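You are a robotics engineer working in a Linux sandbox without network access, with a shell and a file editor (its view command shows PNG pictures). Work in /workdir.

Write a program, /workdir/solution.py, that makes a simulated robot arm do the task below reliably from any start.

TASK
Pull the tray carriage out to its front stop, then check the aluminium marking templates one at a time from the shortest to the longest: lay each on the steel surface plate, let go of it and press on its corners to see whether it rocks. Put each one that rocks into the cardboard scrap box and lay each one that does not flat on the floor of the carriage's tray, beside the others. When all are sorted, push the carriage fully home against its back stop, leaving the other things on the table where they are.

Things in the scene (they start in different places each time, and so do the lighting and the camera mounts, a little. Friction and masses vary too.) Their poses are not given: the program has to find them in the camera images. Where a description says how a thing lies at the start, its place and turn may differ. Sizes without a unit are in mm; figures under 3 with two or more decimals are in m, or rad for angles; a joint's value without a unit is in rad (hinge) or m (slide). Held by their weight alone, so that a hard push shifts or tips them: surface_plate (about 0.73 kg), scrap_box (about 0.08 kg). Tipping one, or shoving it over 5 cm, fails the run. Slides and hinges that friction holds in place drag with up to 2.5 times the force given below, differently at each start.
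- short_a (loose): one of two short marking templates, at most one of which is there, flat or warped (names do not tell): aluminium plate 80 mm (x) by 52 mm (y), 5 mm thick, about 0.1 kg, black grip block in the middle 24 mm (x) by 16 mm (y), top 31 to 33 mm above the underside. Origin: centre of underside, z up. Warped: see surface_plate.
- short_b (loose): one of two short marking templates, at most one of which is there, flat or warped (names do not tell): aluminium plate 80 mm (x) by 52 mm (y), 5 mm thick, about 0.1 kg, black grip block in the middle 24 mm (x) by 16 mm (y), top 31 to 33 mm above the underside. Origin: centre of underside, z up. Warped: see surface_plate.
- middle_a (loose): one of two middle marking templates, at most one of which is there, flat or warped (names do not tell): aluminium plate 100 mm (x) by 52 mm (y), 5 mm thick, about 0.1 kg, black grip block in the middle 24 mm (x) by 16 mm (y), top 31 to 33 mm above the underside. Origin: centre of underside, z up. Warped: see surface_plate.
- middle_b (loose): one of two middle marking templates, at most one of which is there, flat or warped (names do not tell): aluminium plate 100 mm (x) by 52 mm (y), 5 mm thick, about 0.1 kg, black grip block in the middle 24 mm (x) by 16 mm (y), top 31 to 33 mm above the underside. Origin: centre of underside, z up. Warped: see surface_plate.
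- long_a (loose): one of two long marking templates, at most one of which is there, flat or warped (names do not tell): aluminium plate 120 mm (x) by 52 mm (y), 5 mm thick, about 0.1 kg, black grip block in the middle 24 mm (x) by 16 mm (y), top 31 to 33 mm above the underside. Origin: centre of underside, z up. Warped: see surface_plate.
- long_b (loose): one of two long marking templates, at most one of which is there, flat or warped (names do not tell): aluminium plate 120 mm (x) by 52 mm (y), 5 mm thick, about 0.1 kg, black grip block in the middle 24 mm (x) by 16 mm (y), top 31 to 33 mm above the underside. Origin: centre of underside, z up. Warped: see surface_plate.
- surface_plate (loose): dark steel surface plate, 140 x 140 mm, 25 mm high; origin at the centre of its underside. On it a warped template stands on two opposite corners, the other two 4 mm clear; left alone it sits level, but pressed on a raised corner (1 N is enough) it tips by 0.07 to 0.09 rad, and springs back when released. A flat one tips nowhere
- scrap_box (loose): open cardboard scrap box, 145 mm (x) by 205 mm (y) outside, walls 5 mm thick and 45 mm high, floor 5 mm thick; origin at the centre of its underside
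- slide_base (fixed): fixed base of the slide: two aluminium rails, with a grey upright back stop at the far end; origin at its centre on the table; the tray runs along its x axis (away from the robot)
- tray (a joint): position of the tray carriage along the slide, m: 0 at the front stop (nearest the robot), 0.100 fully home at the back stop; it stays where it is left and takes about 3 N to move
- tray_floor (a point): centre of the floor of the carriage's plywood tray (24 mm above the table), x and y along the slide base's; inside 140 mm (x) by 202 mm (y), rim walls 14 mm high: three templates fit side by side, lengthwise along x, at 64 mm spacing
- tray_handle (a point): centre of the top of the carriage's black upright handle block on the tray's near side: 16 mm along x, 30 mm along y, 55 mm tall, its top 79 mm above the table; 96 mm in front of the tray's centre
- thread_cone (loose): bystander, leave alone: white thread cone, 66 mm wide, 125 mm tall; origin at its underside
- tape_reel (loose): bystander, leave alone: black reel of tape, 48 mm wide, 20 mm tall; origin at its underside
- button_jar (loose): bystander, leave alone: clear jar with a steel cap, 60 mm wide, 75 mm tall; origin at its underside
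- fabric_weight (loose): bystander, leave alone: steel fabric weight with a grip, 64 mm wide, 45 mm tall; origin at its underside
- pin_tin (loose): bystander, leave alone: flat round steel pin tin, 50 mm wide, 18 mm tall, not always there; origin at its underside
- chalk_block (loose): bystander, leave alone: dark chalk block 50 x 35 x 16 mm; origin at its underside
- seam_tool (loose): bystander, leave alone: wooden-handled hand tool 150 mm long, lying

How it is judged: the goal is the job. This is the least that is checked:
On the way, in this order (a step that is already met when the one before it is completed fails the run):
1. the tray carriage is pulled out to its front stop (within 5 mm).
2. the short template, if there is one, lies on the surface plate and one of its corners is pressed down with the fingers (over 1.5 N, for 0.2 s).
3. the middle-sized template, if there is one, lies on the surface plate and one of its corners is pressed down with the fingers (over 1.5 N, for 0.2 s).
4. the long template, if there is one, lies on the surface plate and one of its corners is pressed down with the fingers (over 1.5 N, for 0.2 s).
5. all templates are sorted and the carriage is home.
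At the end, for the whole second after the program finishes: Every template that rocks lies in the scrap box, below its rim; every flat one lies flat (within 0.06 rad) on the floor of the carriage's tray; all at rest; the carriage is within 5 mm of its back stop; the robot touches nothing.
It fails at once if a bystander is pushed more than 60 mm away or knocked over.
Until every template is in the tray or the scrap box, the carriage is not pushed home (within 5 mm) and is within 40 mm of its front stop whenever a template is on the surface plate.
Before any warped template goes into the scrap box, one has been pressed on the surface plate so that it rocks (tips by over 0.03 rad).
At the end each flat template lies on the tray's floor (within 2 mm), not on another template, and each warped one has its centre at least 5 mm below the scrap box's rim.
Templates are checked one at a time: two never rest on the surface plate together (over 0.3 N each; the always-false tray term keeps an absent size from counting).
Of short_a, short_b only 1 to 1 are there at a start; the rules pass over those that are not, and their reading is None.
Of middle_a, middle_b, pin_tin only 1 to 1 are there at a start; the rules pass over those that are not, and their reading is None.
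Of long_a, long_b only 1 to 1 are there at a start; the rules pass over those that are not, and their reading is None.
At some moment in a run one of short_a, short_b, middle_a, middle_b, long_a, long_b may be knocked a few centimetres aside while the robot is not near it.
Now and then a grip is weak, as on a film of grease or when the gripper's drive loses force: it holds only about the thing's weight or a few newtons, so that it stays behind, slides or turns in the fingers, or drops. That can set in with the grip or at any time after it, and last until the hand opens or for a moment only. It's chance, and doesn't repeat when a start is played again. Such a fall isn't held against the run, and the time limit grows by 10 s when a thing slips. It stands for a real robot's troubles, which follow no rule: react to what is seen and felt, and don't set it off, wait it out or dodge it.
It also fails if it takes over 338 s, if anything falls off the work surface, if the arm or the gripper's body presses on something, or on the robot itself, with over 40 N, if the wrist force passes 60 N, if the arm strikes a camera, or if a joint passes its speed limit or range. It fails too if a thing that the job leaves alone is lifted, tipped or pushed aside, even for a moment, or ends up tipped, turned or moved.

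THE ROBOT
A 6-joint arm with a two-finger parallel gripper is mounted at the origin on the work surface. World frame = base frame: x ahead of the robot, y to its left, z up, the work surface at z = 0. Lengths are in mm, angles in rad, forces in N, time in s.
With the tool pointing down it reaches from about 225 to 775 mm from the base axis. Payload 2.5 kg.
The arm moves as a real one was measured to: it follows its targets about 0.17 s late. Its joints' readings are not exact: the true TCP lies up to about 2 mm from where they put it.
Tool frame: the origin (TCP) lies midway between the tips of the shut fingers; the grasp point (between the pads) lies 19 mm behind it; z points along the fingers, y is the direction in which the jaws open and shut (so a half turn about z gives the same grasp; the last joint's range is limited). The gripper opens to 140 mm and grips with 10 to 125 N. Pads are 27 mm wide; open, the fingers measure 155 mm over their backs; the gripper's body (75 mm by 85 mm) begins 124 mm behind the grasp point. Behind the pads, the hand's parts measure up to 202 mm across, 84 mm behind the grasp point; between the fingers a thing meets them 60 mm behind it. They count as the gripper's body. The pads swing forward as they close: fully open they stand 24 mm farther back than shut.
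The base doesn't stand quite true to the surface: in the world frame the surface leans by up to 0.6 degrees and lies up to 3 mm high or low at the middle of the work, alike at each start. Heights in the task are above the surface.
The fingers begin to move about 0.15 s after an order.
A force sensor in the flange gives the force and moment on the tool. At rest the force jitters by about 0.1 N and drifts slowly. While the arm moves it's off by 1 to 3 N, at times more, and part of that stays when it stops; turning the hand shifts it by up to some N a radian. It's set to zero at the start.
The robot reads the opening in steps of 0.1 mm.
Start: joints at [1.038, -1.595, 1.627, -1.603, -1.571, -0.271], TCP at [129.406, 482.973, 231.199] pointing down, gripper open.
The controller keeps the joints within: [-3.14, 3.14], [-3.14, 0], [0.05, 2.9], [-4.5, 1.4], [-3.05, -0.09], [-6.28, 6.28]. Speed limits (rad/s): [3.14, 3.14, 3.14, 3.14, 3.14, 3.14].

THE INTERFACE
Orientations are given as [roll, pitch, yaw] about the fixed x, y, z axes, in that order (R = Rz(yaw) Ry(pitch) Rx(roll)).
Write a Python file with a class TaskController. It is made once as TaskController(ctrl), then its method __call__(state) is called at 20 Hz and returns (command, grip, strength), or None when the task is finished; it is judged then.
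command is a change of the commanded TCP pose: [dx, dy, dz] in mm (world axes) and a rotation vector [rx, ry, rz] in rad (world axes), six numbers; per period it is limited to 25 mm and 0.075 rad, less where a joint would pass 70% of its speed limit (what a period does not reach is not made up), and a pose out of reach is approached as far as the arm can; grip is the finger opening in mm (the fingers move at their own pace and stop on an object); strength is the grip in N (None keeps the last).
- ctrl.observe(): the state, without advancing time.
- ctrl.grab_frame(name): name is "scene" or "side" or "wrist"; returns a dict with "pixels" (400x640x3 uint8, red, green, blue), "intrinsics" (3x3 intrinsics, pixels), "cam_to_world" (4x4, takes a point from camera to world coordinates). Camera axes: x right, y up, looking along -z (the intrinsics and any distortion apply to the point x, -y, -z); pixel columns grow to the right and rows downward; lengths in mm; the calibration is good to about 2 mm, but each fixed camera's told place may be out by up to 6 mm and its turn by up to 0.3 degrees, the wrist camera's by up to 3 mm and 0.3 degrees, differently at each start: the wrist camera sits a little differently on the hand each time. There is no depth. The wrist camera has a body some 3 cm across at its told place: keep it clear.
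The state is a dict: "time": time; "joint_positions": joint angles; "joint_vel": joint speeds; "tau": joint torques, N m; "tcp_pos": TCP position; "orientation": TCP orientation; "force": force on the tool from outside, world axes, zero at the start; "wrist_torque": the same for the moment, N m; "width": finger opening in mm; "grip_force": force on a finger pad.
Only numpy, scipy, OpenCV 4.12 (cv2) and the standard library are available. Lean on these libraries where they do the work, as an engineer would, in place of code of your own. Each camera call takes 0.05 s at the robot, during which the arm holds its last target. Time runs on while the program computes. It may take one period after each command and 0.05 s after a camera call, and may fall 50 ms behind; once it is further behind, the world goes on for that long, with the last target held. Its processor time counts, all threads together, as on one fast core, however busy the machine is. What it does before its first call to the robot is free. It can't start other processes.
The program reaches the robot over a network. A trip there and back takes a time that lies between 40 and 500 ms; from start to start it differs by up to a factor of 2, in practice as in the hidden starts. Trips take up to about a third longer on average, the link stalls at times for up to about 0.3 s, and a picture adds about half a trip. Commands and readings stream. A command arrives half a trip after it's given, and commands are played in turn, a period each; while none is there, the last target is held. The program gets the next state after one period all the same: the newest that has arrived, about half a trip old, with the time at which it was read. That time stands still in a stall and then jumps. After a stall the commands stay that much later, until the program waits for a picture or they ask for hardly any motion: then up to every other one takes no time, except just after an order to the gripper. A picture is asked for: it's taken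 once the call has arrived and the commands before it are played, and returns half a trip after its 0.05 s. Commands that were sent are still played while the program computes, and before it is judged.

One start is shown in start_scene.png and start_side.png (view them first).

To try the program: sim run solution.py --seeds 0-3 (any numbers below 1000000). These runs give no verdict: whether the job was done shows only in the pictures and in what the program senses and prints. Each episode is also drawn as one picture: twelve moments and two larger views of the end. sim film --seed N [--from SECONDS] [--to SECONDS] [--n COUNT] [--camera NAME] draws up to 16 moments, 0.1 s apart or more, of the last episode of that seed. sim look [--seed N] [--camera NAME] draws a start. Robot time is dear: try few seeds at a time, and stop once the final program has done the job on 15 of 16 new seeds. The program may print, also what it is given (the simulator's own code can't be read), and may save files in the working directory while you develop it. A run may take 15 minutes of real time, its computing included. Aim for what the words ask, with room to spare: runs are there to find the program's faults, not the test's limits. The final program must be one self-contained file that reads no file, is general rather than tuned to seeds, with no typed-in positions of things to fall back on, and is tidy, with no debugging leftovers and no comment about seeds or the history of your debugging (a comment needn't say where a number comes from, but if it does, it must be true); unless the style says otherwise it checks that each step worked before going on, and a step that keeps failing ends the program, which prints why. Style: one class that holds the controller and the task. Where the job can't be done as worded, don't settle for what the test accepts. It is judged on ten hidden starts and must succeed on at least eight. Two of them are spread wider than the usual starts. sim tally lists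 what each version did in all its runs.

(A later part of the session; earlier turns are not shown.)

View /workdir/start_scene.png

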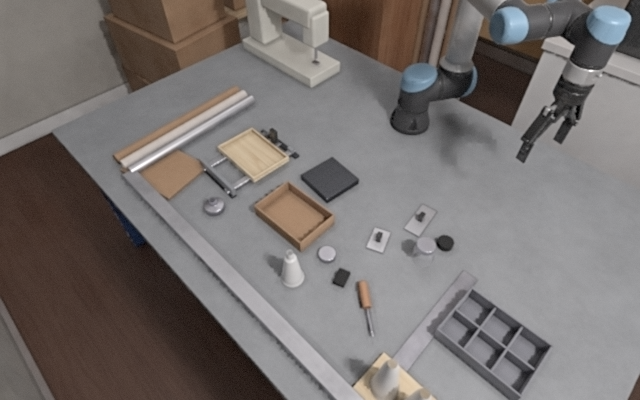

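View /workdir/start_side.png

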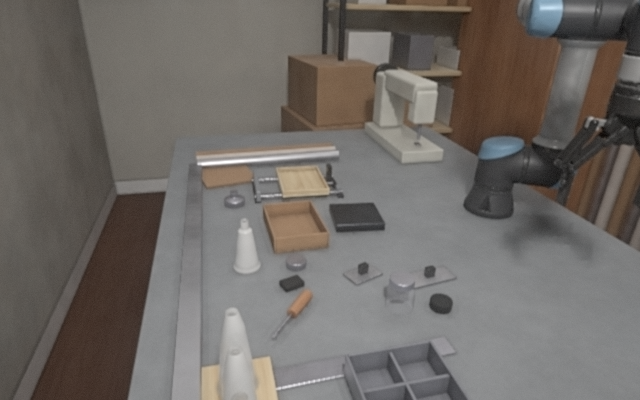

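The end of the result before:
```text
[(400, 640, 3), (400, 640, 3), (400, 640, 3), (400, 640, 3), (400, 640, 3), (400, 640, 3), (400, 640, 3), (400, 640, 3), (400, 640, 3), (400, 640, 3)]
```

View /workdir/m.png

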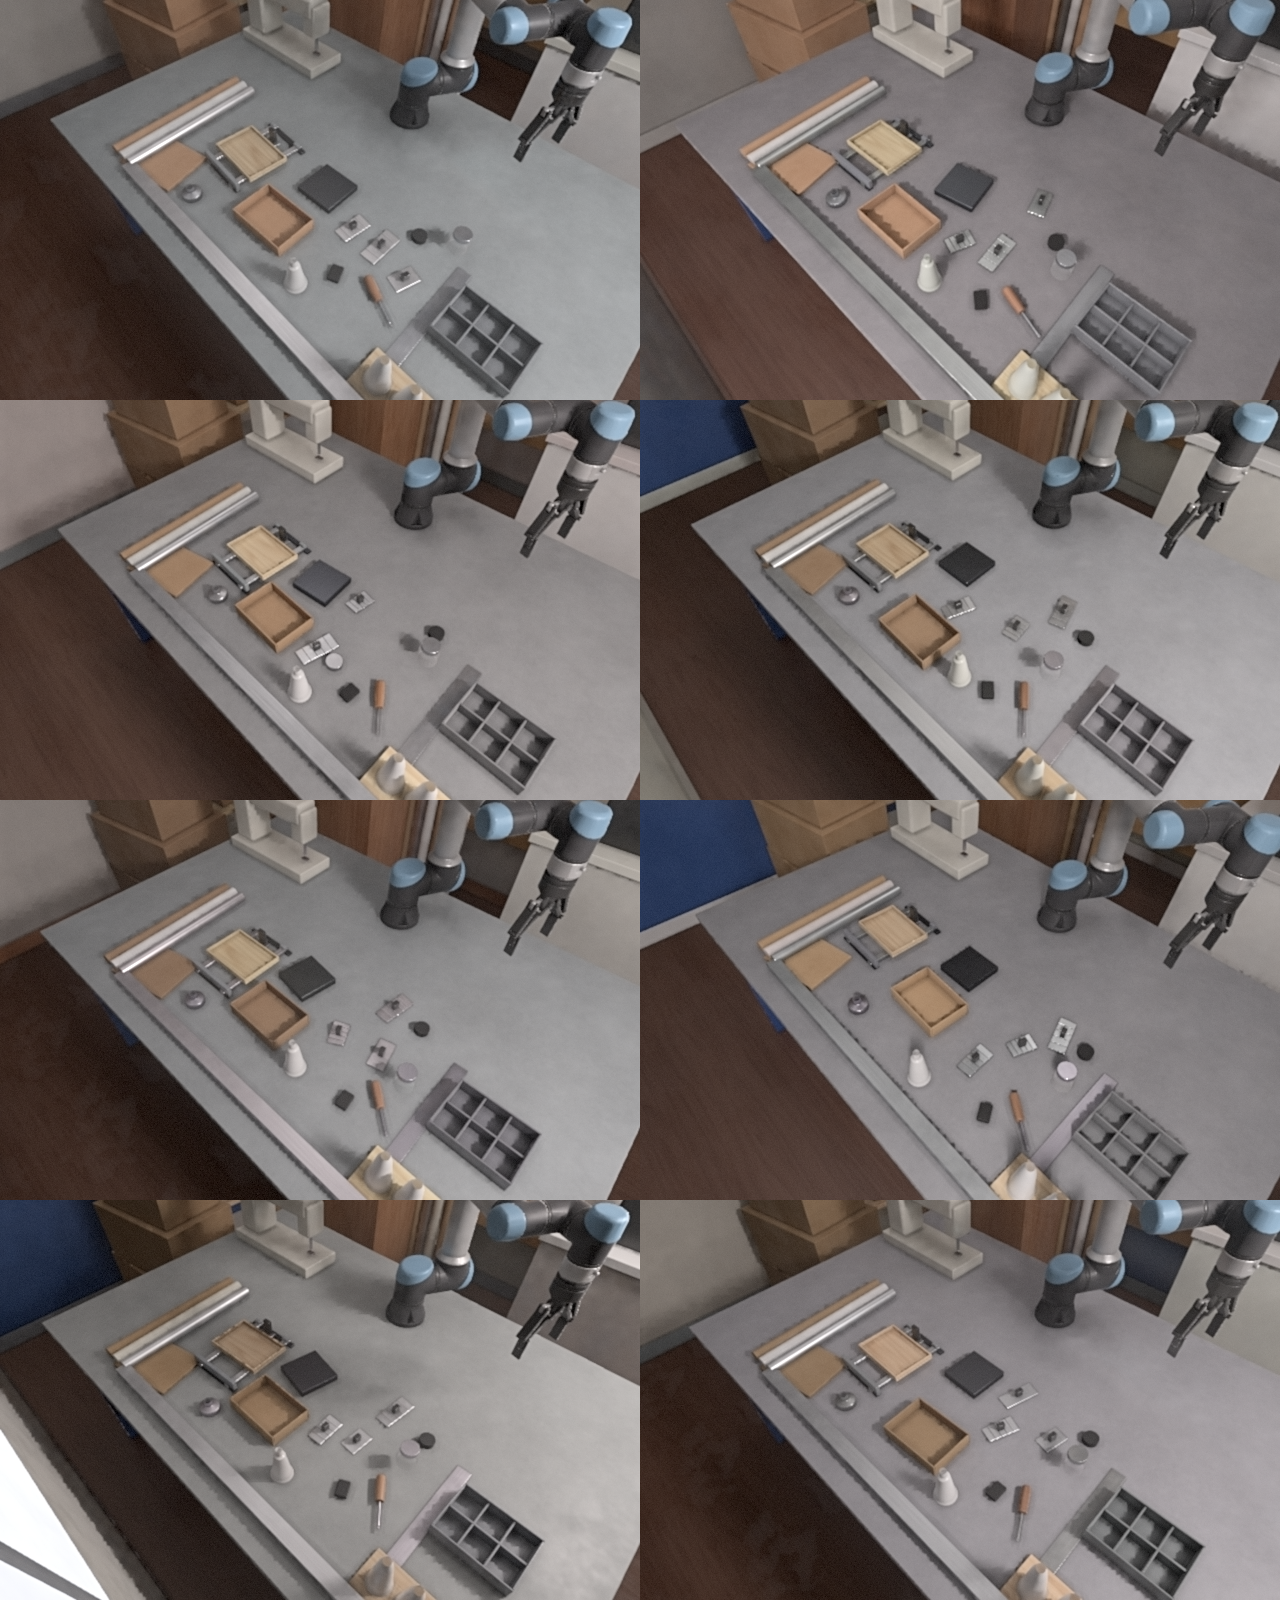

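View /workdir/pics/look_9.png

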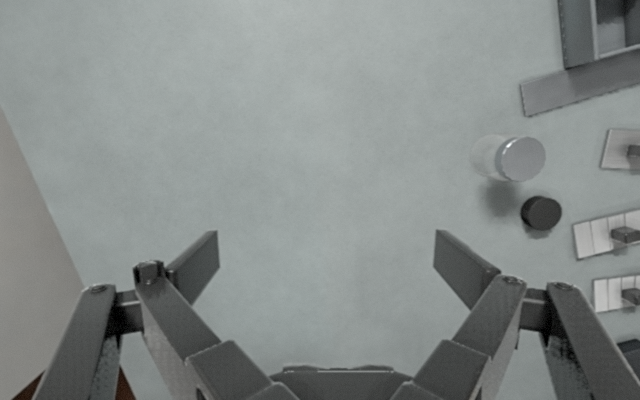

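```bash
cd /workdir; mkdir -p data; cat > probe0.py <<'E'
import numpy as np, pickle
np.set_printoptions(precision=3,suppress=True)
class TaskController:
    def __init__(s,ctrl): s.c=ctrl; s.n=0
    def __call__(s,st):
        print(st)
        fr={}
        for n in ('scene','side','wrist'):
            f=s.c.grab_frame(n); fr[n]=f
            print(n,{k:v for k,v in f.items() if k!='pixels'}, s.c.observe()['time'])
        pickle.dump((st,fr),open('data/p0.pkl','wb'))
        return None
E
sim run probe0.py --seeds 0; ls data
```

```text
seed 0: ran (1.89 s)
  peaks (forces smoothed over 0.04 s; joint_speed as a share of its limit): {'wrist_N': 0.02, 'joint_speed': 0.0}
  printed:
    {'time': 0.0, 'joint_positions': array([ 1.038, -1.595,  1.627, -1.604, -1.571, -0.271]), 'joint_vel': array([ 0.001, -0.   , -0.001, -0.   , -0.001, -0.   ]), 'tau': array([ -0.271, -22.337, -23.723,  -2.656,  -0.022,   0.003]), 'tcp_pos': array([129.409, 482.967, 231.193]), 'orientation': array([3.142, 0.   , 1.309]), 'force': array([0., 0., 0.]), 'wrist_torque': array([-0.   , -0.001,  0.   ]), 'grip_force': 0.0, 'width': 139.96499999999997}
    scene {'intrinsics': array([[411.219,   0.   , 320.037],
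           [  0.   , 411.219, 192.866],
           [  0.   ,   0.   ,   1.   ]]), 'cam_to_world': array([[  -0.712,   -0.535,    0.455, 1115.536],
           [   0.702,   -0.554,    0.447,  635.708],
           [   0.013,    0.638,    0.77 , 1038.054],
           [   0.   ,    0.   ,    0.   ,    1.   ]])} 0.15
    side {'intrinsics': array([[434.297,   0.   , 321.352],
           [  0.   , 434.297, 204.999],
           [  0.   ,   0.   ,   1.   ]]), 'cam_to_world': array([[  -0.969,   -0.078,    0.234,  827.953],
           [   0.245,   -0.412,    0.878, 1061.285],
           [   0.028,    0.908,    0.418,  551.965],
           [   0.   ,    0.   ,    0.   ,    1.   ]])} 0.375
    wrist {'intrinsics': array([[322.052,   0.   , 319.133],
           [  0.   , 322.052, 203.441],
           [  0.   ,   0.   ,   1.   ]]), 'cam_to_world': array([[  0.966,   0.253,   0.056, 143.415],
           [ -0.259,   0.942,   0.212, 553.783],
           [  0.   ,  -0.219,   0.976, 455.099],
           [  0.   ,   0.   ,   0.   ,   1.   ]])} 0.55
1 run
p0.pkl
```

```bash
cd /workdir; cat > util.py <<'E'
import numpy as np, cv2, pickle
def proj(f,P):
    T=f['cam_to_world'];K=f['intrinsics']
    c=(np.asarray(P,float)-T[:3,3])@T[:3,:3]
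    return np.stack([K[0,2]+K[0,0]*c[...,0]/-c[...,2],K[1,2]+K[1,1]*c[...,1]/c[...,2]],-1)
def ortho(f,z,x0=150,x1=950,y0=-600,y1=600,s=1.):
    X,Y=np.meshgrid(np.arange(x0,x1,s),np.arange(y0,y1,s),indexing='ij')
    uv=proj(f,np.stack([X,Y,X*0+z],-1)).astype(np.float32)
    return cv2.remap(f['pixels'],uv[...,0],uv[...,1],cv2.INTER_CUBIC)[...,::-1].copy()
E
python3 -c "
from util import *
st,fr=pickle.load(open('data/p0.pkl','rb'))
o=ortho(fr['scene'],10)
for x in range(200,950,100): cv2.line(o,(0,x-150),(1200,x-150),(0,255,0),1);cv2.putText(o,str(x),(0,x-150),0,.5,(0,255,255))
for y in range(-500,600,100): cv2.line(o,(y+600,0),(y+600,800),(0,255,0),1);cv2.putText(o,str(y),(y+600,15),0,.5,(0,255,255))
cv2.imwrite('m.png',o)"
```

View /workdir/m.png

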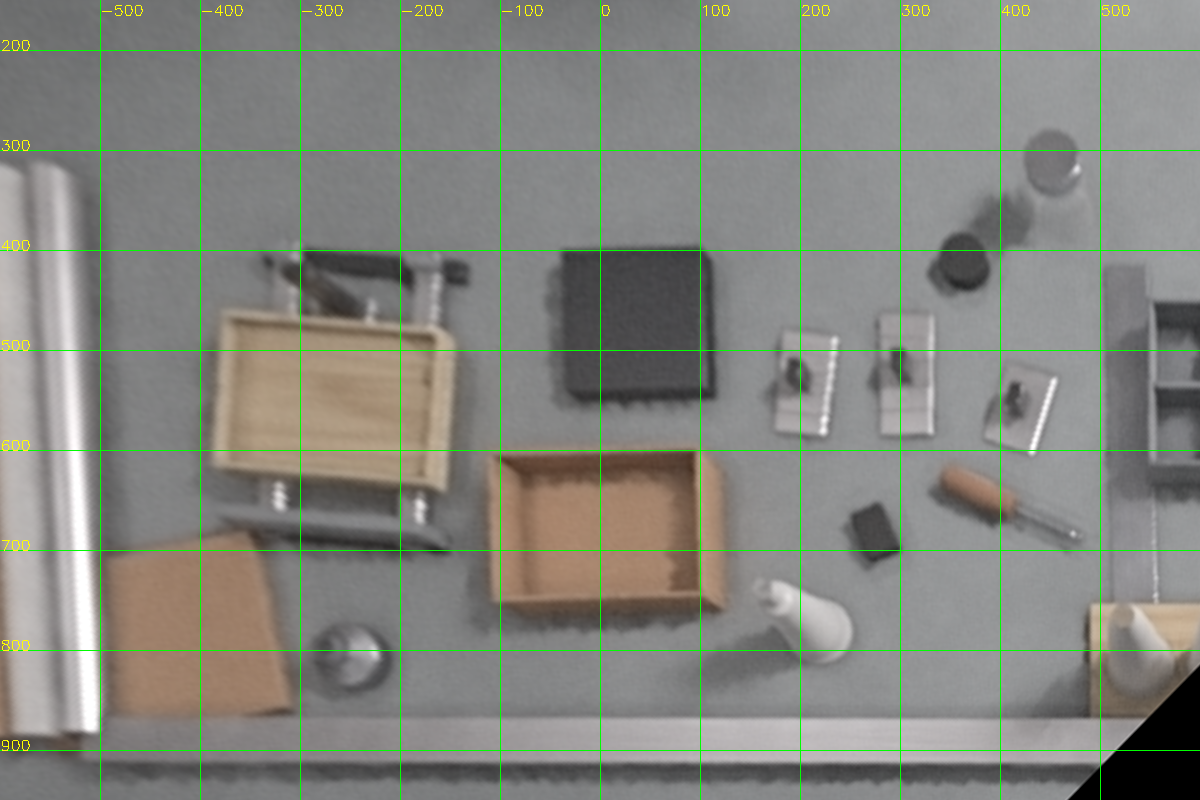

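```bash
cd /workdir; cat > probe1.py <<'E'
import numpy as np, pickle, os, time
from scipy.spatial.transform import Rotation as Rot
np.set_printoptions(precision=2,suppress=True,linewidth=200)
class TaskController:
    def __init__(s,ctrl):
        s.c=ctrl; st=ctrl.observe(); s.p=st['tcp_pos'].copy(); s.R=Rot.from_euler('xyz',st['orientation']); s.g=140; s.k=40
        s.gen=s.run(); s.fr=[]; s.log=[]
    def __call__(s,st):
        s.st=st; s.log.append((st,s.p.copy(),s.g))
        try: c=next(s.gen)
        except StopIteration:
            pickle.dump((s.fr,s.log),open('data/p1_%d.pkl'%len([f for f in os.listdir('data') if f.startswith('p1_')]),'wb')); return None
        return (np.zeros(6) if c is None else c), s.g, s.k
    def move(s,p,yaw,v=250):
        p=np.array(p,float); R=Rot.from_euler('xyz',[np.pi,0,yaw]); rv=(R*s.R.inv()).as_rotvec(); d=p-s.p
        T=max(np.linalg.norm(d)/v*1.5,np.linalg.norm(rv)/1.0*1.5,.4); n=int(T*20)+1
        u=np.linspace(0,1,n+1); u=np.diff(u*u*(3-2*u))
        for a in u:
            s.p=s.p+d*a
            yield np.r_[d*a,rv*a]
        s.R=R
    def wait(s,t):
        for _ in range(int(t*20)): yield
    def snap(s,n):
        f=s.c.grab_frame(n); f['name']=n; f['st']=s.c.observe(); f['cmd']=s.p.copy(); s.fr.append(f)
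    def run(s):
        s.snap('scene'); s.snap('side')
        for p,yaw in (((500,300,260),0),((500,300,150),0),((560,0,260),0),((500,-260,220),0)):
            yield from s.move(p,yaw); yield from s.wait(.6); s.snap('wrist')
        s.g=0
        yield from s.move((330,-60,150),0); yield from s.wait(.6); s.snap('wrist')
        if len([f for f in os.listdir('data') if f.startswith('p1_')])<2:
            yield from s.move((300,-60,10),0); yield from s.wait(1); s.snap('wrist')
            f0=s.st['force'].copy()
            for i in range(200):
                if s.st['force'][2]-f0[2]>6: break
                s.p=s.p+[0,0,-.1]; yield np.array([0,0,-.1,0,0,0])
            yield from s.wait(1.5)
            for i in range(40):
                s.p=s.p+[0,0,.1]; yield np.array([0,0,.1,0,0,0])
            yield from s.move((300,-60,50),0)
E
sim run probe1.py --seeds 0-5; ls data
```

```text
seed 0: ran (24.2 s)
  peaks (forces smoothed over 0.04 s; joint_speed as a share of its limit): {'wrist_N': 33.13, 'joint_speed': 0.21}
seed 1: ran (23.86 s)
  peaks (forces smoothed over 0.04 s; joint_speed as a share of its limit): {'wrist_N': 33.48, 'joint_speed': 0.21}
seed 2: ran (23.93 s)
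  peaks (forces smoothed over 0.04 s; joint_speed as a share of its limit): {'wrist_N': 38.14, 'joint_speed': 0.21}
seed 3: ran (23.76 s)
  peaks (forces smoothed over 0.04 s; joint_speed as a share of its limit): {'wrist_N': 28.47, 'joint_speed': 0.21}
seed 4: ran (14.15 s)
  peaks (forces smoothed over 0.04 s; joint_speed as a share of its limit): {'wrist_N': 1.52, 'joint_speed': 0.19}
seed 5: ran (13.74 s)
  peaks (forces smoothed over 0.04 s; joint_speed as a share of its limit): {'wrist_N': 1.11, 'joint_speed': 0.19}
seed 0 drawn, picture: /workdir/pics/film_7_0.png
seed 1 drawn, picture: /workdir/pics/film_7_1.png
seed 2 drawn, picture: /workdir/pics/film_7_2.png
seed 3 drawn, picture: /workdir/pics/film_7_3.png
seed 4 drawn, picture: /workdir/pics/film_7_4.png
seed 5 drawn, picture: /workdir/pics/film_7_5.png
6 run
p0.pkl
p1_0.pkl
p1_1.pkl
p1_2.pkl
p1_3.pkl
p1_4.pkl
p1_5.pkl
```

```bash
cd /workdir; python3 -c "
from util import *
np.set_printoptions(precision=2,suppress=True,linewidth=200)
fr,log=pickle.load(open('data/p1_0.pkl','rb'))
for st,p,g in log[-150:-15:2]: print('%.2f'%st['time'],p,st['tcp_pos'],st['force'],st['width'],st['grip_force'])
print()
for st,p,g in log[:70:2]: print('%.2f'%st['time'],p,st['tcp_pos'],st['force'],st['width'])
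ims=[]
for k in range(6):
  fr,log=pickle.load(open(f'data/p1_{k}.pkl','rb'))
  ims.append([f['pixels'][...,::-1] for f in fr[2:]])
  print([round(f['st']['time'],2) for f in fr], min(l[0]['tcp_pos'][2] for l in log), fr[2]['intrinsics'].ravel())
cv2.imwrite('m.png',np.vstack([np.hstack(ims[0][i:i+2]) for i in (0,2,4)]))
cv2.imwrite('m2.png',np.vstack([np.hstack([ims[k][1],ims[k][2],ims[k][3]]) for k in range(1,6)]))
"
```

View /workdir/m.png

View /workdir/m2.png

```text
15.03 [300.  -60.    9.5] [300.01 -60.02   9.92] [-4.   -0.02  0.17] 0.0 0.0
15.12 [300.  -60.    9.3] [300.   -60.     9.74] [-4.19  0.15  0.48] 0.0 0.0
15.22 [300.  -60.    9.1] [299.99 -60.     9.57] [-4.35  0.46  0.09] 0.0 0.0
15.32 [300.  -60.    8.9] [300.   -60.     9.36] [-3.95  0.2   0.2 ] 0.0 0.0
15.43 [300.  -60.    8.7] [300.   -60.     9.16] [-3.8   0.    0.35] 0.0 0.0
15.52 [300.  -60.    8.5] [300.   -60.     8.98] [-3.89  0.25  0.12] 0.0 0.0
15.62 [300.  -60.    8.3] [300.   -60.     8.76] [-3.92  0.07 -0.15] 0.0 0.0
15.72 [300.  -60.    8.1] [299.99 -60.     8.61] [-3.83  0.22  0.01] 0.0 0.0
15.82 [300.  -60.    7.9] [299.99 -60.01   8.44] [-4.2   0.52 -0.06] 0.0 0.0
15.92 [300.  -60.    7.7] [300.   -60.     8.28] [-4.13  0.52  0.28] 0.0 0.0
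16.02 [300.  -60.    7.5] [299.99 -60.01   8.06] [-4.46  0.27  0.37] 0.0 0.0
16.12 [300.  -60.    7.3] [300.   -60.     7.86] [-4.57  0.24  0.21] 0.0 0.0
16.23 [300.  -60.    7.1] [300.   -60.01   7.67] [-4.77  0.25  0.41] 0.0 0.0
16.32 [300.  -60.    6.9] [299.99 -60.01   7.48] [-4.27  0.51  0.4 ] 0.0 0.0
16.42 [300.  -60.    6.7] [299.99 -60.     7.27] [-4.18  0.28  0.09] 0.0 0.0
16.52 [300.  -60.    6.5] [300.   -60.01   7.06] [-4.39  0.13 -0.08] 0.0 0.0
16.62 [300.  -60.    6.3] [299.99 -59.99   6.85] [-4.38  0.19  0.29] 0.0 0.0
16.72 [300.  -60.    6.1] [300.   -60.     6.68] [-4.36  0.45  0.46] 0.0 0.0
16.82 [300.  -60.    5.9] [300.   -60.     6.47] [-4.64 -0.13  0.33] 0.0 0.0
16.93 [300.  -60.    5.7] [300.01 -60.01   6.28] [-4.54  0.17  0.22] 0.0 0.0
17.02 [300.  -60.    5.5] [300.   -60.     6.08] [-4.4   0.21  0.3 ] 0.0 0.0
17.12 [300.  -60.    5.3] [300.   -60.01   5.88] [-4.29  0.05  0.3 ] 0.0 0.0
17.23 [300.  -60.    5.1] [300.   -60.01   5.66] [-4.7   0.26  0.19] 0.0 0.0
17.32 [300.  -60.    4.9] [300.   -60.01   5.49] [-4.36  0.26  0.57] 0.0 0.0
17.42 [300.  -60.    4.7] [300.   -60.     5.28] [-4.56  0.48  0.33] 0.0 0.0
17.52 [300.  -60.    4.5] [299.99 -60.     5.08] [-4.11  0.1   0.33] 0.0 0.0
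17.62 [300.  -60.    4.3] [299.99 -60.     4.87] [-4.43  0.38  0.35] 0.0 0.0
17.73 [300.  -60.    4.1] [299.99 -60.     4.66] [-4.44  0.6   0.51] 0.0 0.0
17.82 [300.  -60.    3.9] [299.99 -60.     4.48] [-4.51  0.26  0.2 ] 0.0 0.0
17.92 [300.  -60.    3.7] [300.01 -60.     4.29] [-3.87  0.53  0.48] 0.0 0.0
18.02 [300.  -60.    3.5] [299.99 -60.01   4.08] [-4.41  0.37  0.47] 0.0 0.0
18.12 [300.  -60.    3.3] [300.   -60.01   3.88] [-3.99  0.17  0.47] 0.0 0.0
18.22 [300.  -60.    3.1] [299.99 -60.     3.68] [-4.19  0.37  0.87] 0.0 0.0
18.32 [300.  -60.    2.9] [300.   -60.01   3.47] [-4.4   0.19  0.67] 0.0 0.0
18.43 [300.  -60.    2.7] [300.   -60.     3.26] [-4.53  0.27  0.78] 0.0 0.0
18.52 [300.  -60.    2.5] [300.03 -60.05   3.16] [-7.11  2.24  9.47] 0.0 4.284671868081205
18.62 [300.  -60.    2.5] [300.05 -60.09   3.11] [-9.51  4.38 16.96] 0.0 8.272474724217318
18.73 [300.  -60.    2.5] [300.08 -60.12   3.06] [-13.52   6.3   26.17] 0.0 12.830393908079714
18.82 [300.  -60.    2.5] [300.09 -60.14   3.05] [-14.8    7.02  29.51] 0.0 14.500252443831414
18.93 [300.  -60.    2.5] [300.08 -60.13   3.03] [-14.96   7.49  30.79] 0.0 15.09586872649379
19.02 [300.  -60.    2.5] [300.1  -60.14   3.04] [-15.55   7.39  31.46] 0.0 15.24016348645091
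19.12 [300.  -60.    2.5] [300.1  -60.15   3.04] [-15.85   7.27  30.93] 0.0 15.295494737802073
19.23 [300.  -60.    2.5] [300.1  -60.15   3.04] [-15.36   7.35  30.98] 0.0 15.305535073857754
19.32 [300.  -60.    2.5] [300.1  -60.15   3.04] [-15.03   7.48  31.22] 0.0 15.31050065997988
19.43 [300.  -60.    2.5] [300.1  -60.15   3.04] [-15.31   7.52  31.3 ] 0.0 15.312085265759379
19.52 [300.  -60.    2.5] [300.1  -60.15   3.04] [-15.37   7.1   30.99] 0.0 15.312385477591306
19.62 [300.  -60.    2.5] [300.09 -60.14   3.03] [-15.42   7.6   31.18] 0.0 15.313231470063329
19.73 [300.  -60.    2.5] [300.11 -60.15   3.05] [-15.52   7.7   31.05] 0.0 15.312634744914249
19.82 [300.  -60.    2.5] [300.1  -60.15   3.05] [-15.47   7.61  31.25] 0.0 15.313989941496402
19.92 [300.  -60.    2.5] [300.09 -60.15   3.04] [-15.33   7.47  31.42] 0.0 15.313155100448057
20.02 [300.  -60.    2.5] [300.1  -60.16   3.04] [-15.36   7.56  31.36] 0.0 15.313360677100718
20.11 [300.  -60.    2.7] [300.09 -60.14   3.04] [-15.19   7.55  31.33] 0.0 15.312857026001438
20.23 [300.  -60.    2.9] [300.09 -60.14   3.05] [-14.35   7.2   29.18] 0.0 14.113729203818366
20.32 [300.  -60.    3.1] [300.07 -60.11   3.08] [-12.17   5.45  22.11] 0.0 10.706281828461215
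20.43 [300.  -60.    3.3] [300.05 -60.08   3.13] [-8.83  3.47 13.75] 0.0 6.711099708918482
20.52 [300.  -60.    3.5] [300.03 -60.04   3.18] [-6.88  1.77  6.58] 0.0 3.111924571712734
20.62 [300.  -60.    3.7] [300.   -60.     3.25] [-4.67 -0.11  0.61] 0.0 0.08491928167245533
20.73 [300.  -60.    3.9] [300.   -60.     3.42] [-4.51 -0.33  0.42] 0.0 0.0
20.82 [300.  -60.    4.1] [299.99 -60.     3.62] [-4.26  0.09  0.53] 0.0 0.0
20.93 [300.  -60.    4.3] [299.98 -60.     3.81] [-4.19 -0.23  0.45] 0.0 0.0
21.02 [300.  -60.    4.5] [299.99 -60.     3.99] [-4.38 -0.4   0.37] 0.0 0.0
21.12 [300.  -60.    4.7] [299.99 -60.     4.21] [-4.27 -0.09  0.24] 0.0 0.0
21.23 [300.  -60.    4.9] [300.   -59.99   4.42] [-4.27 -0.23 -0.18] 0.0 0.0
21.32 [300.  -60.    5.1] [300.   -60.01   4.6 ] [-4.5  -0.4   0.53] 0.0 0.0
21.42 [300.  -60.    5.3] [300.   -60.01   4.81] [-4.01  0.01  0.41] 0.0 0.0
21.52 [300.  -60.    5.5] [299.99 -60.     5.  ] [-4.4  -0.03  0.21] 0.0 0.0
21.62 [300.  -60.    5.7] [299.99 -60.     5.21] [-4.23 -0.22 -0.19] 0.0 0.0
21.72 [300.  -60.    5.9] [299.98 -60.     5.39] [-4.2  -0.1  -0.11] 0.0 0.0

0.00 [129.41 482.98 231.2 ] [129.41 482.98 231.2 ] [0. 0. 0.] 139.96499999999997
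0.39 [131.14 482.12 231.33] [129.41 482.97 231.2 ] [-0.07 -0.1  -0.14] 139.96499999999997
0.49 [136.14 479.65 231.72] [129.56 482.88 231.2 ] [-0.23 -0.22 -0.18] 139.96499999999997
0.58 [144.14 475.7  232.34] [130.8  482.27 231.31] [-0.38  0.66  0.02] 139.96499999999997
0.70 [154.83 470.42 233.18] [135.43 479.97 231.66] [-0.6   0.6  -0.66] 139.96499999999997
0.80 [167.95 463.95 234.2 ] [142.48 476.56 232.22] [-0.89  0.19  0.02] 139.96499999999997
0.89 [183.2  456.42 235.38] [151.34 472.24 232.91] [-0.76  0.12 -0.26] 139.96499999999997
0.99 [200.3  447.97 236.71] [163.41 466.34 233.85] [-0.8   0.03 -0.21] 139.96499999999997
1.09 [218.97 438.76 238.16] [177.6  459.42 234.95] [-1.62  0.52  0.34] 139.96499999999997
1.20 [238.91 428.91 239.71] [194.44 451.17 236.27] [-1.42  0.17 -0.38] 139.96499999999997
1.29 [259.86 418.57 241.34] [210.55 443.3  237.51] [-1.49  0.08  1.19] 139.96499999999997
1.40 [281.51 407.88 243.02] [231.33 433.12 239.13] [-0.97 -0.02 -0.16] 139.96499999999997
1.47 [303.59 396.97 244.74] [244.83 426.5  240.16] [-1.12  0.63 -0.84] 139.96499999999997
1.59 [325.82 386.   246.46] [271.06 413.62 242.23] [-1.39  0.44 -0.52] 139.96499999999997
1.69 [347.9  375.1  248.18] [289.92 404.23 243.64] [-2.78 -0.48 -0.22] 139.96499999999997
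1.80 [369.55 364.41 249.86] [312.06 393.35 245.43] [-3.26  0.38  1.08] 139.96499999999997
1.90 [390.49 354.07 251.49] [333.64 382.75 247.13] [-1.94 -0.07  0.8 ] 139.96499999999997
2.00 [410.44 344.22 253.04] [355.31 372.06 248.82] [-2.73 -0.25 -0.38] 139.96499999999997
2.09 [429.11 335.   254.49] [374.82 362.39 250.32] [-2.49 -0.14 -0.53] 139.96499999999997
2.19 [446.21 326.56 255.82] [395.38 352.2  251.95] [-2.28  0.98 -0.49] 139.96499999999997
2.29 [461.46 319.03 257.  ] [414.89 342.51 253.45] [-2.24  0.39  0.74] 139.96499999999997
2.39 [474.57 312.55 258.02] [433.03 333.48 254.86] [-3.12  0.2   0.7 ] 139.96499999999997
2.50 [485.27 307.27 258.86] [450.85 324.59 256.22] [-3.33  0.41  0.07] 139.96499999999997
2.60 [493.26 303.33 259.48] [465.27 317.4  257.32] [-4.17  0.43 -0.08] 139.96499999999997
2.68 [498.27 300.85 259.87] [475.6  312.24 258.1 ] [-3.63 -0.53  0.5 ] 139.96499999999997
2.80 [500. 300. 260.] [487.14 306.45 258.97] [-4.15  0.1   0.53] 139.96499999999997
2.89 [500. 300. 260.] [493.53 303.22 259.51] [-4.39  0.19  0.37] 139.96499999999997
3.00 [500. 300. 260.] [497.85 301.04 259.76] [-4.87  0.1   0.17] 139.96499999999997
3.09 [500. 300. 260.] [499.27 300.35 259.89] [-4.43  0.71 -0.01] 139.96499999999997
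3.20 [500. 300. 260.] [499.79 300.1  259.96] [-4.17  0.75  0.07] 139.96499999999997
3.29 [500. 300. 260.] [499.93 300.04 259.98] [-4.01  0.89 -0.19] 139.96499999999997
3.39 [500. 300. 260.] [499.97 300.   259.99] [-4.55  0.52 -0.04] 139.96499999999997
3.70 [500.   300.   253.91] [500.01 299.99 260.01] [-4.47  0.37  0.06] 139.96499999999997
3.80 [500.   300.   238.19] [500.08 300.02 259.36] [-4.12  0.57  0.7 ] 139.96499999999997
3.90 [500.   300.   216.71] [500.25 300.07 253.92] [-4.9   0.4   1.45] 139.96499999999997
[0.12, 0.3, 3.59, 5.08, 7.86, 10.28, 12.68, 14.78] 3.028740499882339 [322.05   0.   319.13   0.   322.05 203.44   0.     0.     1.  ]
[0.15, 0.38, 3.67, 5.16, 7.94, 10.42, 12.87, 14.95] 3.0304282209554256 [322.05   0.   319.13   0.   322.05 203.44   0.     0.     1.  ]
[0.12, 0.28, 3.55, 5.03, 7.79, 10.21, 12.65, 14.72] 3.055965083623619 [322.05   0.   319.13   0.   322.05 203.44   0.     0.     1.  ]
[0.13, 0.3, 3.58, 5.04, 7.83, 10.27, 12.7, 14.79] 3.0170876278077485 [322.05   0.   319.13   0.   322.05 203.44   0.     0.     1.  ]
[0.1, 0.23, 3.46, 4.92, 7.66, 10.04, 12.42] 149.99712168778154 [322.05   0.   319.13   0.   322.05 203.44   0.     0.     1.  ]
[0.13, 0.32, 3.61, 5.12, 7.92, 10.37, 12.81] 150.00513141738278 [322.05   0.   319.13   0.   322.05 203.44   0.     0.     1.  ]
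```

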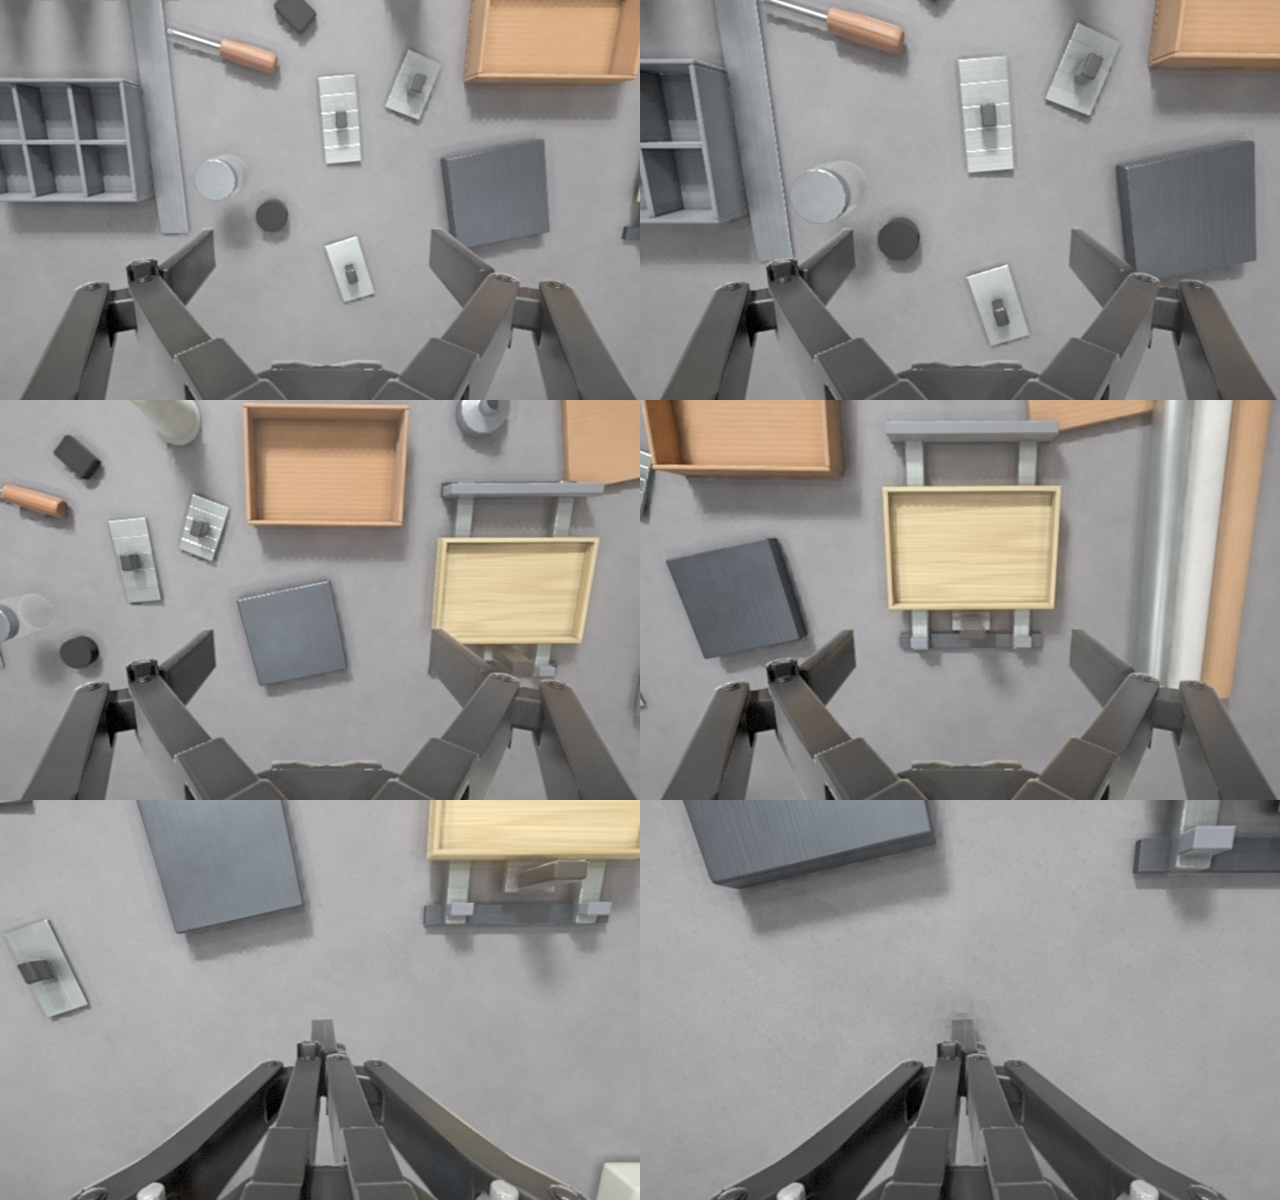

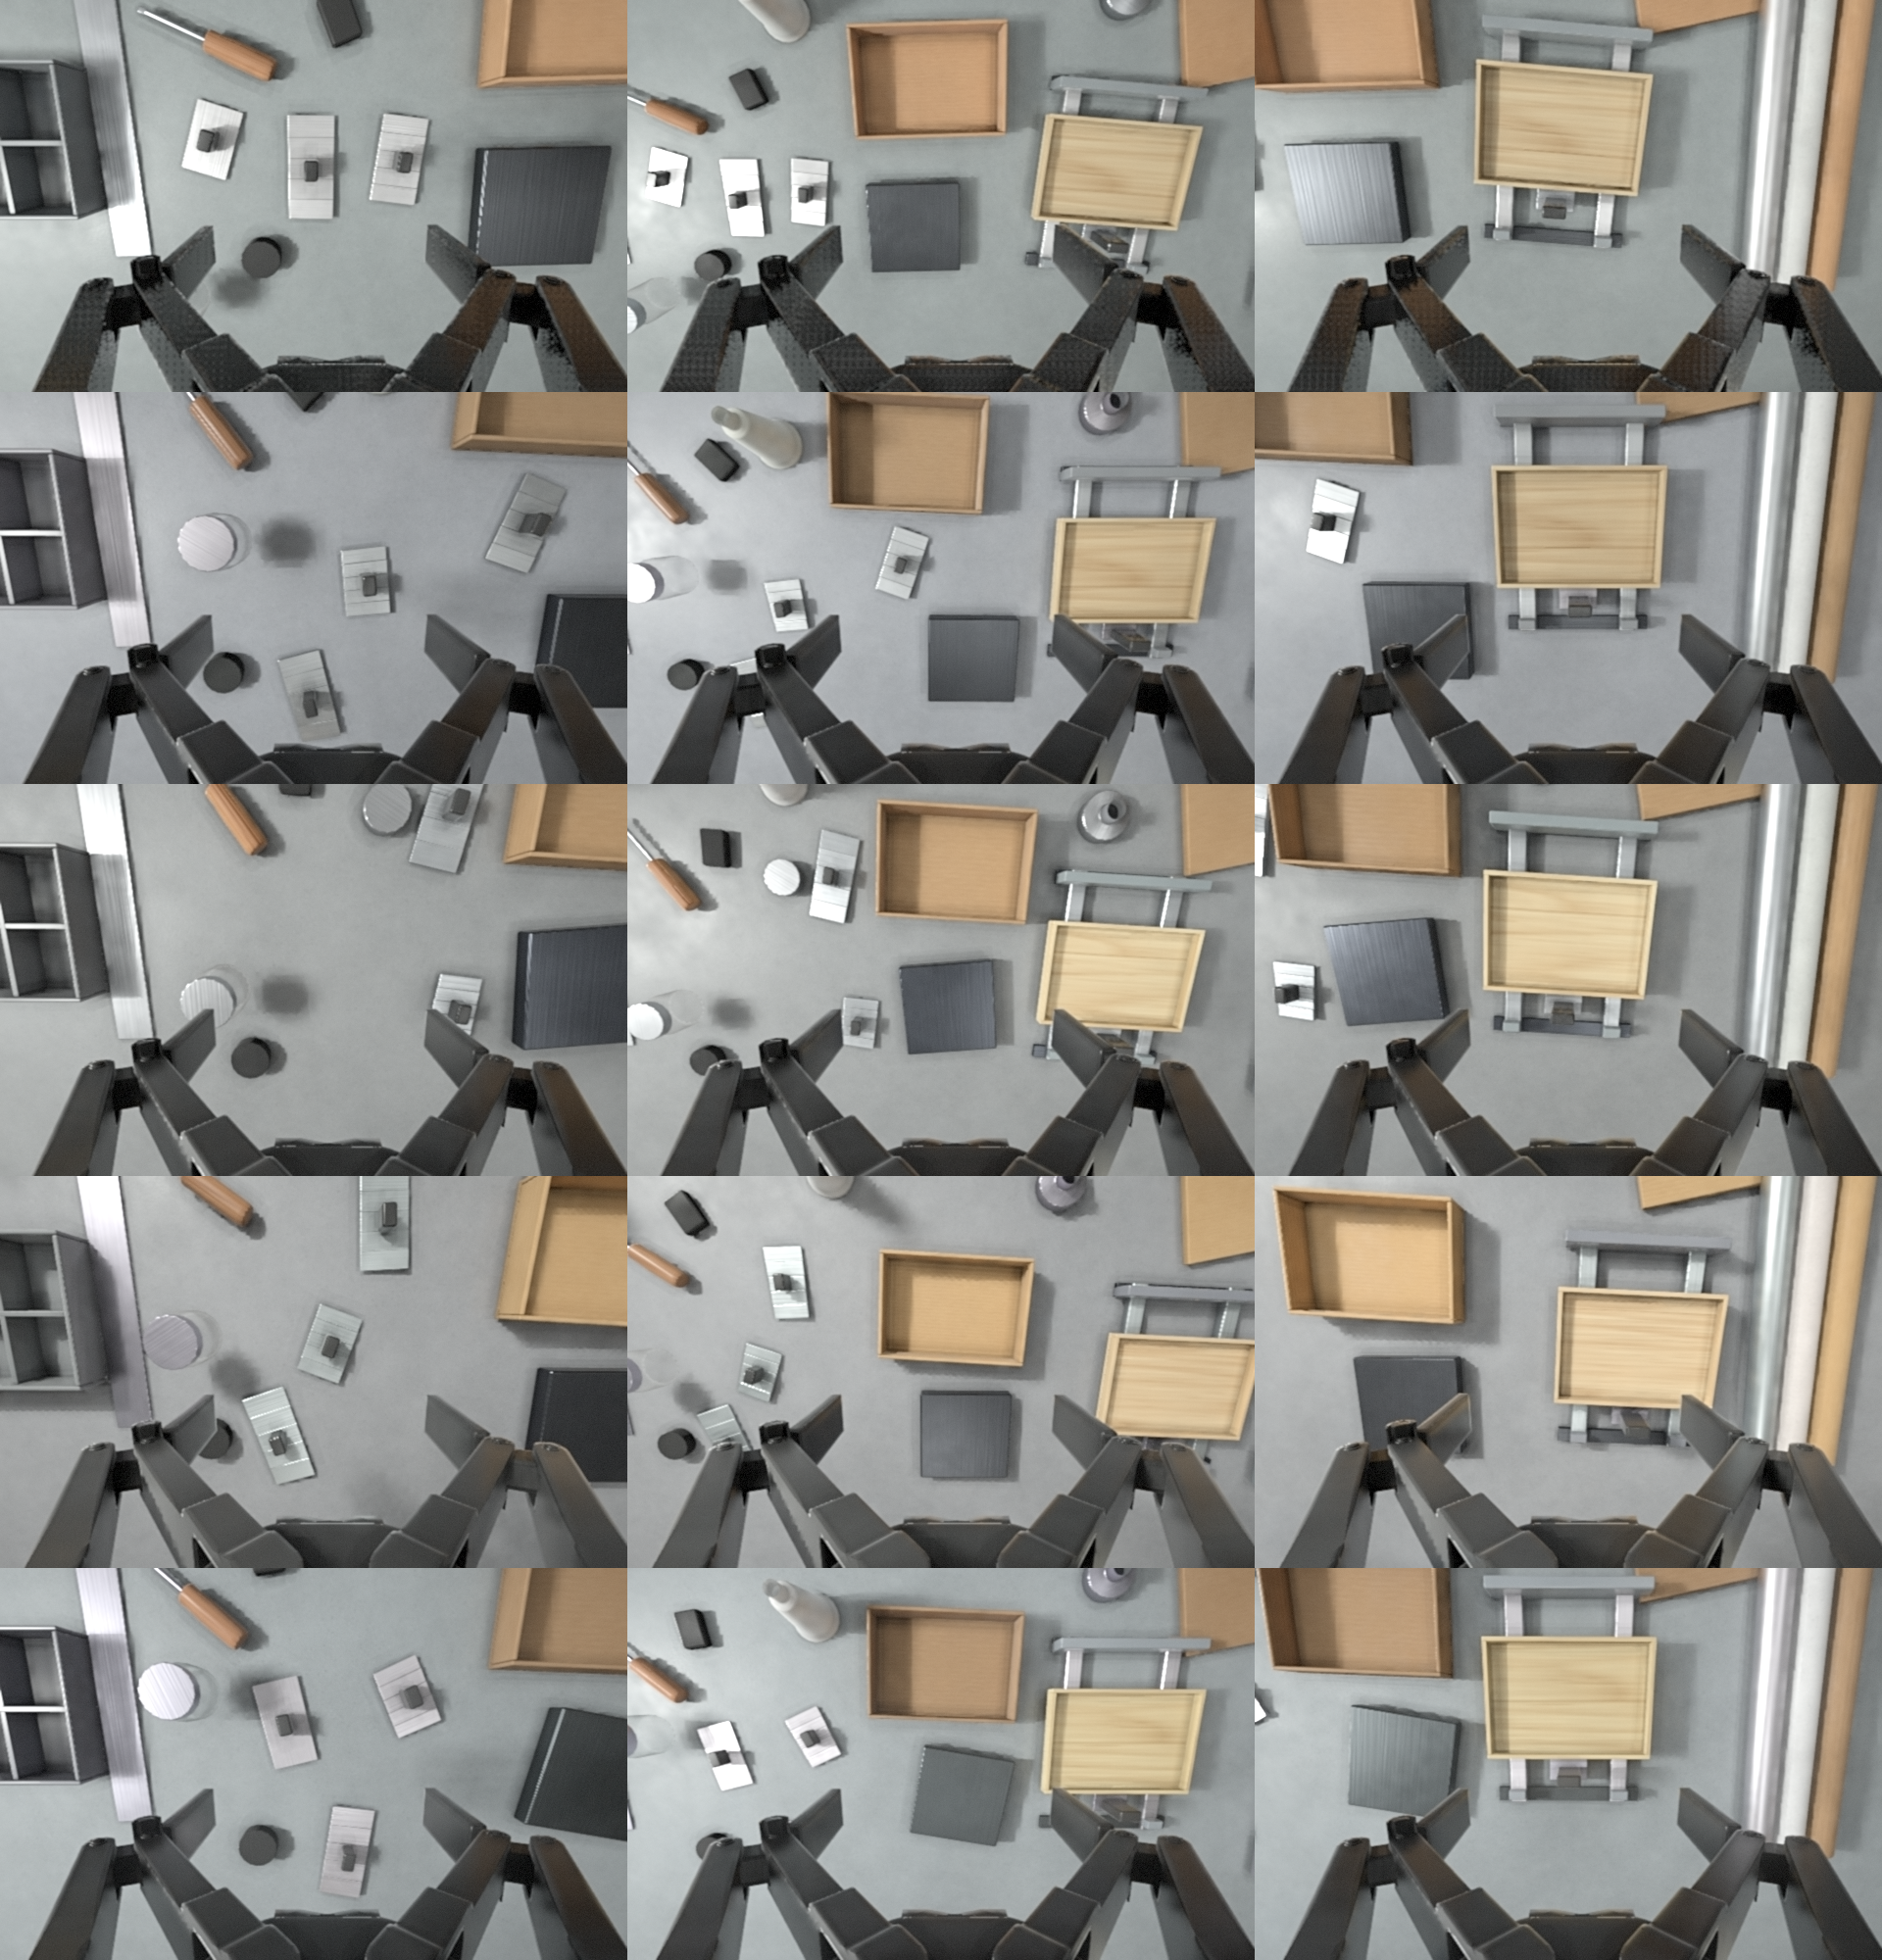

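```bash
cd /workdir; for s in $(seq 8 31); do sim look --seed $s --camera scene; done >/dev/null; python3 -c "
import cv2,numpy as np
im=[cv2.imread(f'pics/look_{i}.png')[100:360,170:530] for i in range(11,35)]
cv2.imwrite('m.png',np.vstack([np.hstack(im[i:i+4]) for i in range(0,24,4)]))
"
python3 - <<'E'
s=open('/workdir/probe1.py').read()
s=s[:s.index("    def run(s):")].replace("'data/p1_%d.pkl'%len([f for f in os.listdir('data') if f.startswith('p1_')])","'data/p2_%d.pkl'%int(s.fr[0]['cam_to_world'][0,3]*100)")
s+='''    def run(s):
        s.snap('scene'); s.g=40
        for p,yaw in (((340,400,250),0),((570,380,250),0),((600,80,250),0),((370,100,250),0),((370,-220,250),0),((580,-220,250),0),((400,30,130),0),((470,-42,130),1.57),((470,102,130),-1.57)):
            yield from s.move(p,yaw,350); yield from s.wait(.5); s.snap('wrist')
'''
open('/workdir/probe2.py','w').write(s)
E
sim run probe2.py --seeds 8-13; ls data
```

View /workdir/m.png

```text
seed 8: ran (23.42 s)
  peaks (forces smoothed over 0.04 s; joint_speed as a share of its limit): {'wrist_N': 1.34, 'joint_speed': 0.34}
seed 9: ran (23.42 s)
  peaks (forces smoothed over 0.04 s; joint_speed as a share of its limit): {'wrist_N': 2.01, 'joint_speed': 0.34}
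seed 10: ran (23.57 s)
  peaks (forces smoothed over 0.04 s; joint_speed as a share of its limit): {'wrist_N': 2.06, 'joint_speed': 0.34}
seed 11: ran (23.75 s)
  peaks (forces smoothed over 0.04 s; joint_speed as a share of its limit): {'wrist_N': 1.74, 'joint_speed': 0.34}
seed 12: ran (23.85 s)
  peaks (forces smoothed over 0.04 s; joint_speed as a share of its limit): {'wrist_N': 1.35, 'joint_speed': 0.34}
seed 13: ran (23.77 s)
  peaks (forces smoothed over 0.04 s; joint_speed as a share of its limit): {'wrist_N': 1.95, 'joint_speed': 0.34}
seed 8 drawn, picture: /workdir/pics/film_13_8.png
seed 9 drawn, picture: /workdir/pics/film_13_9.png
seed 10 drawn, picture: /workdir/pics/film_13_10.png
seed 11 drawn, picture: /workdir/pics/film_13_11.png
seed 12 drawn, picture: /workdir/pics/film_13_12.png
seed 13 drawn, picture: /workdir/pics/film_13_13.png
6 run
p0.pkl
p1_0.pkl
p1_1.pkl
p1_2.pkl
p1_3.pkl
p1_4.pkl
p1_5.pkl
p2_111012.pkl
p2_111853.pkl
p2_112199.pkl
p2_112281.pkl
p2_113959.pkl
p2_114845.pkl
```

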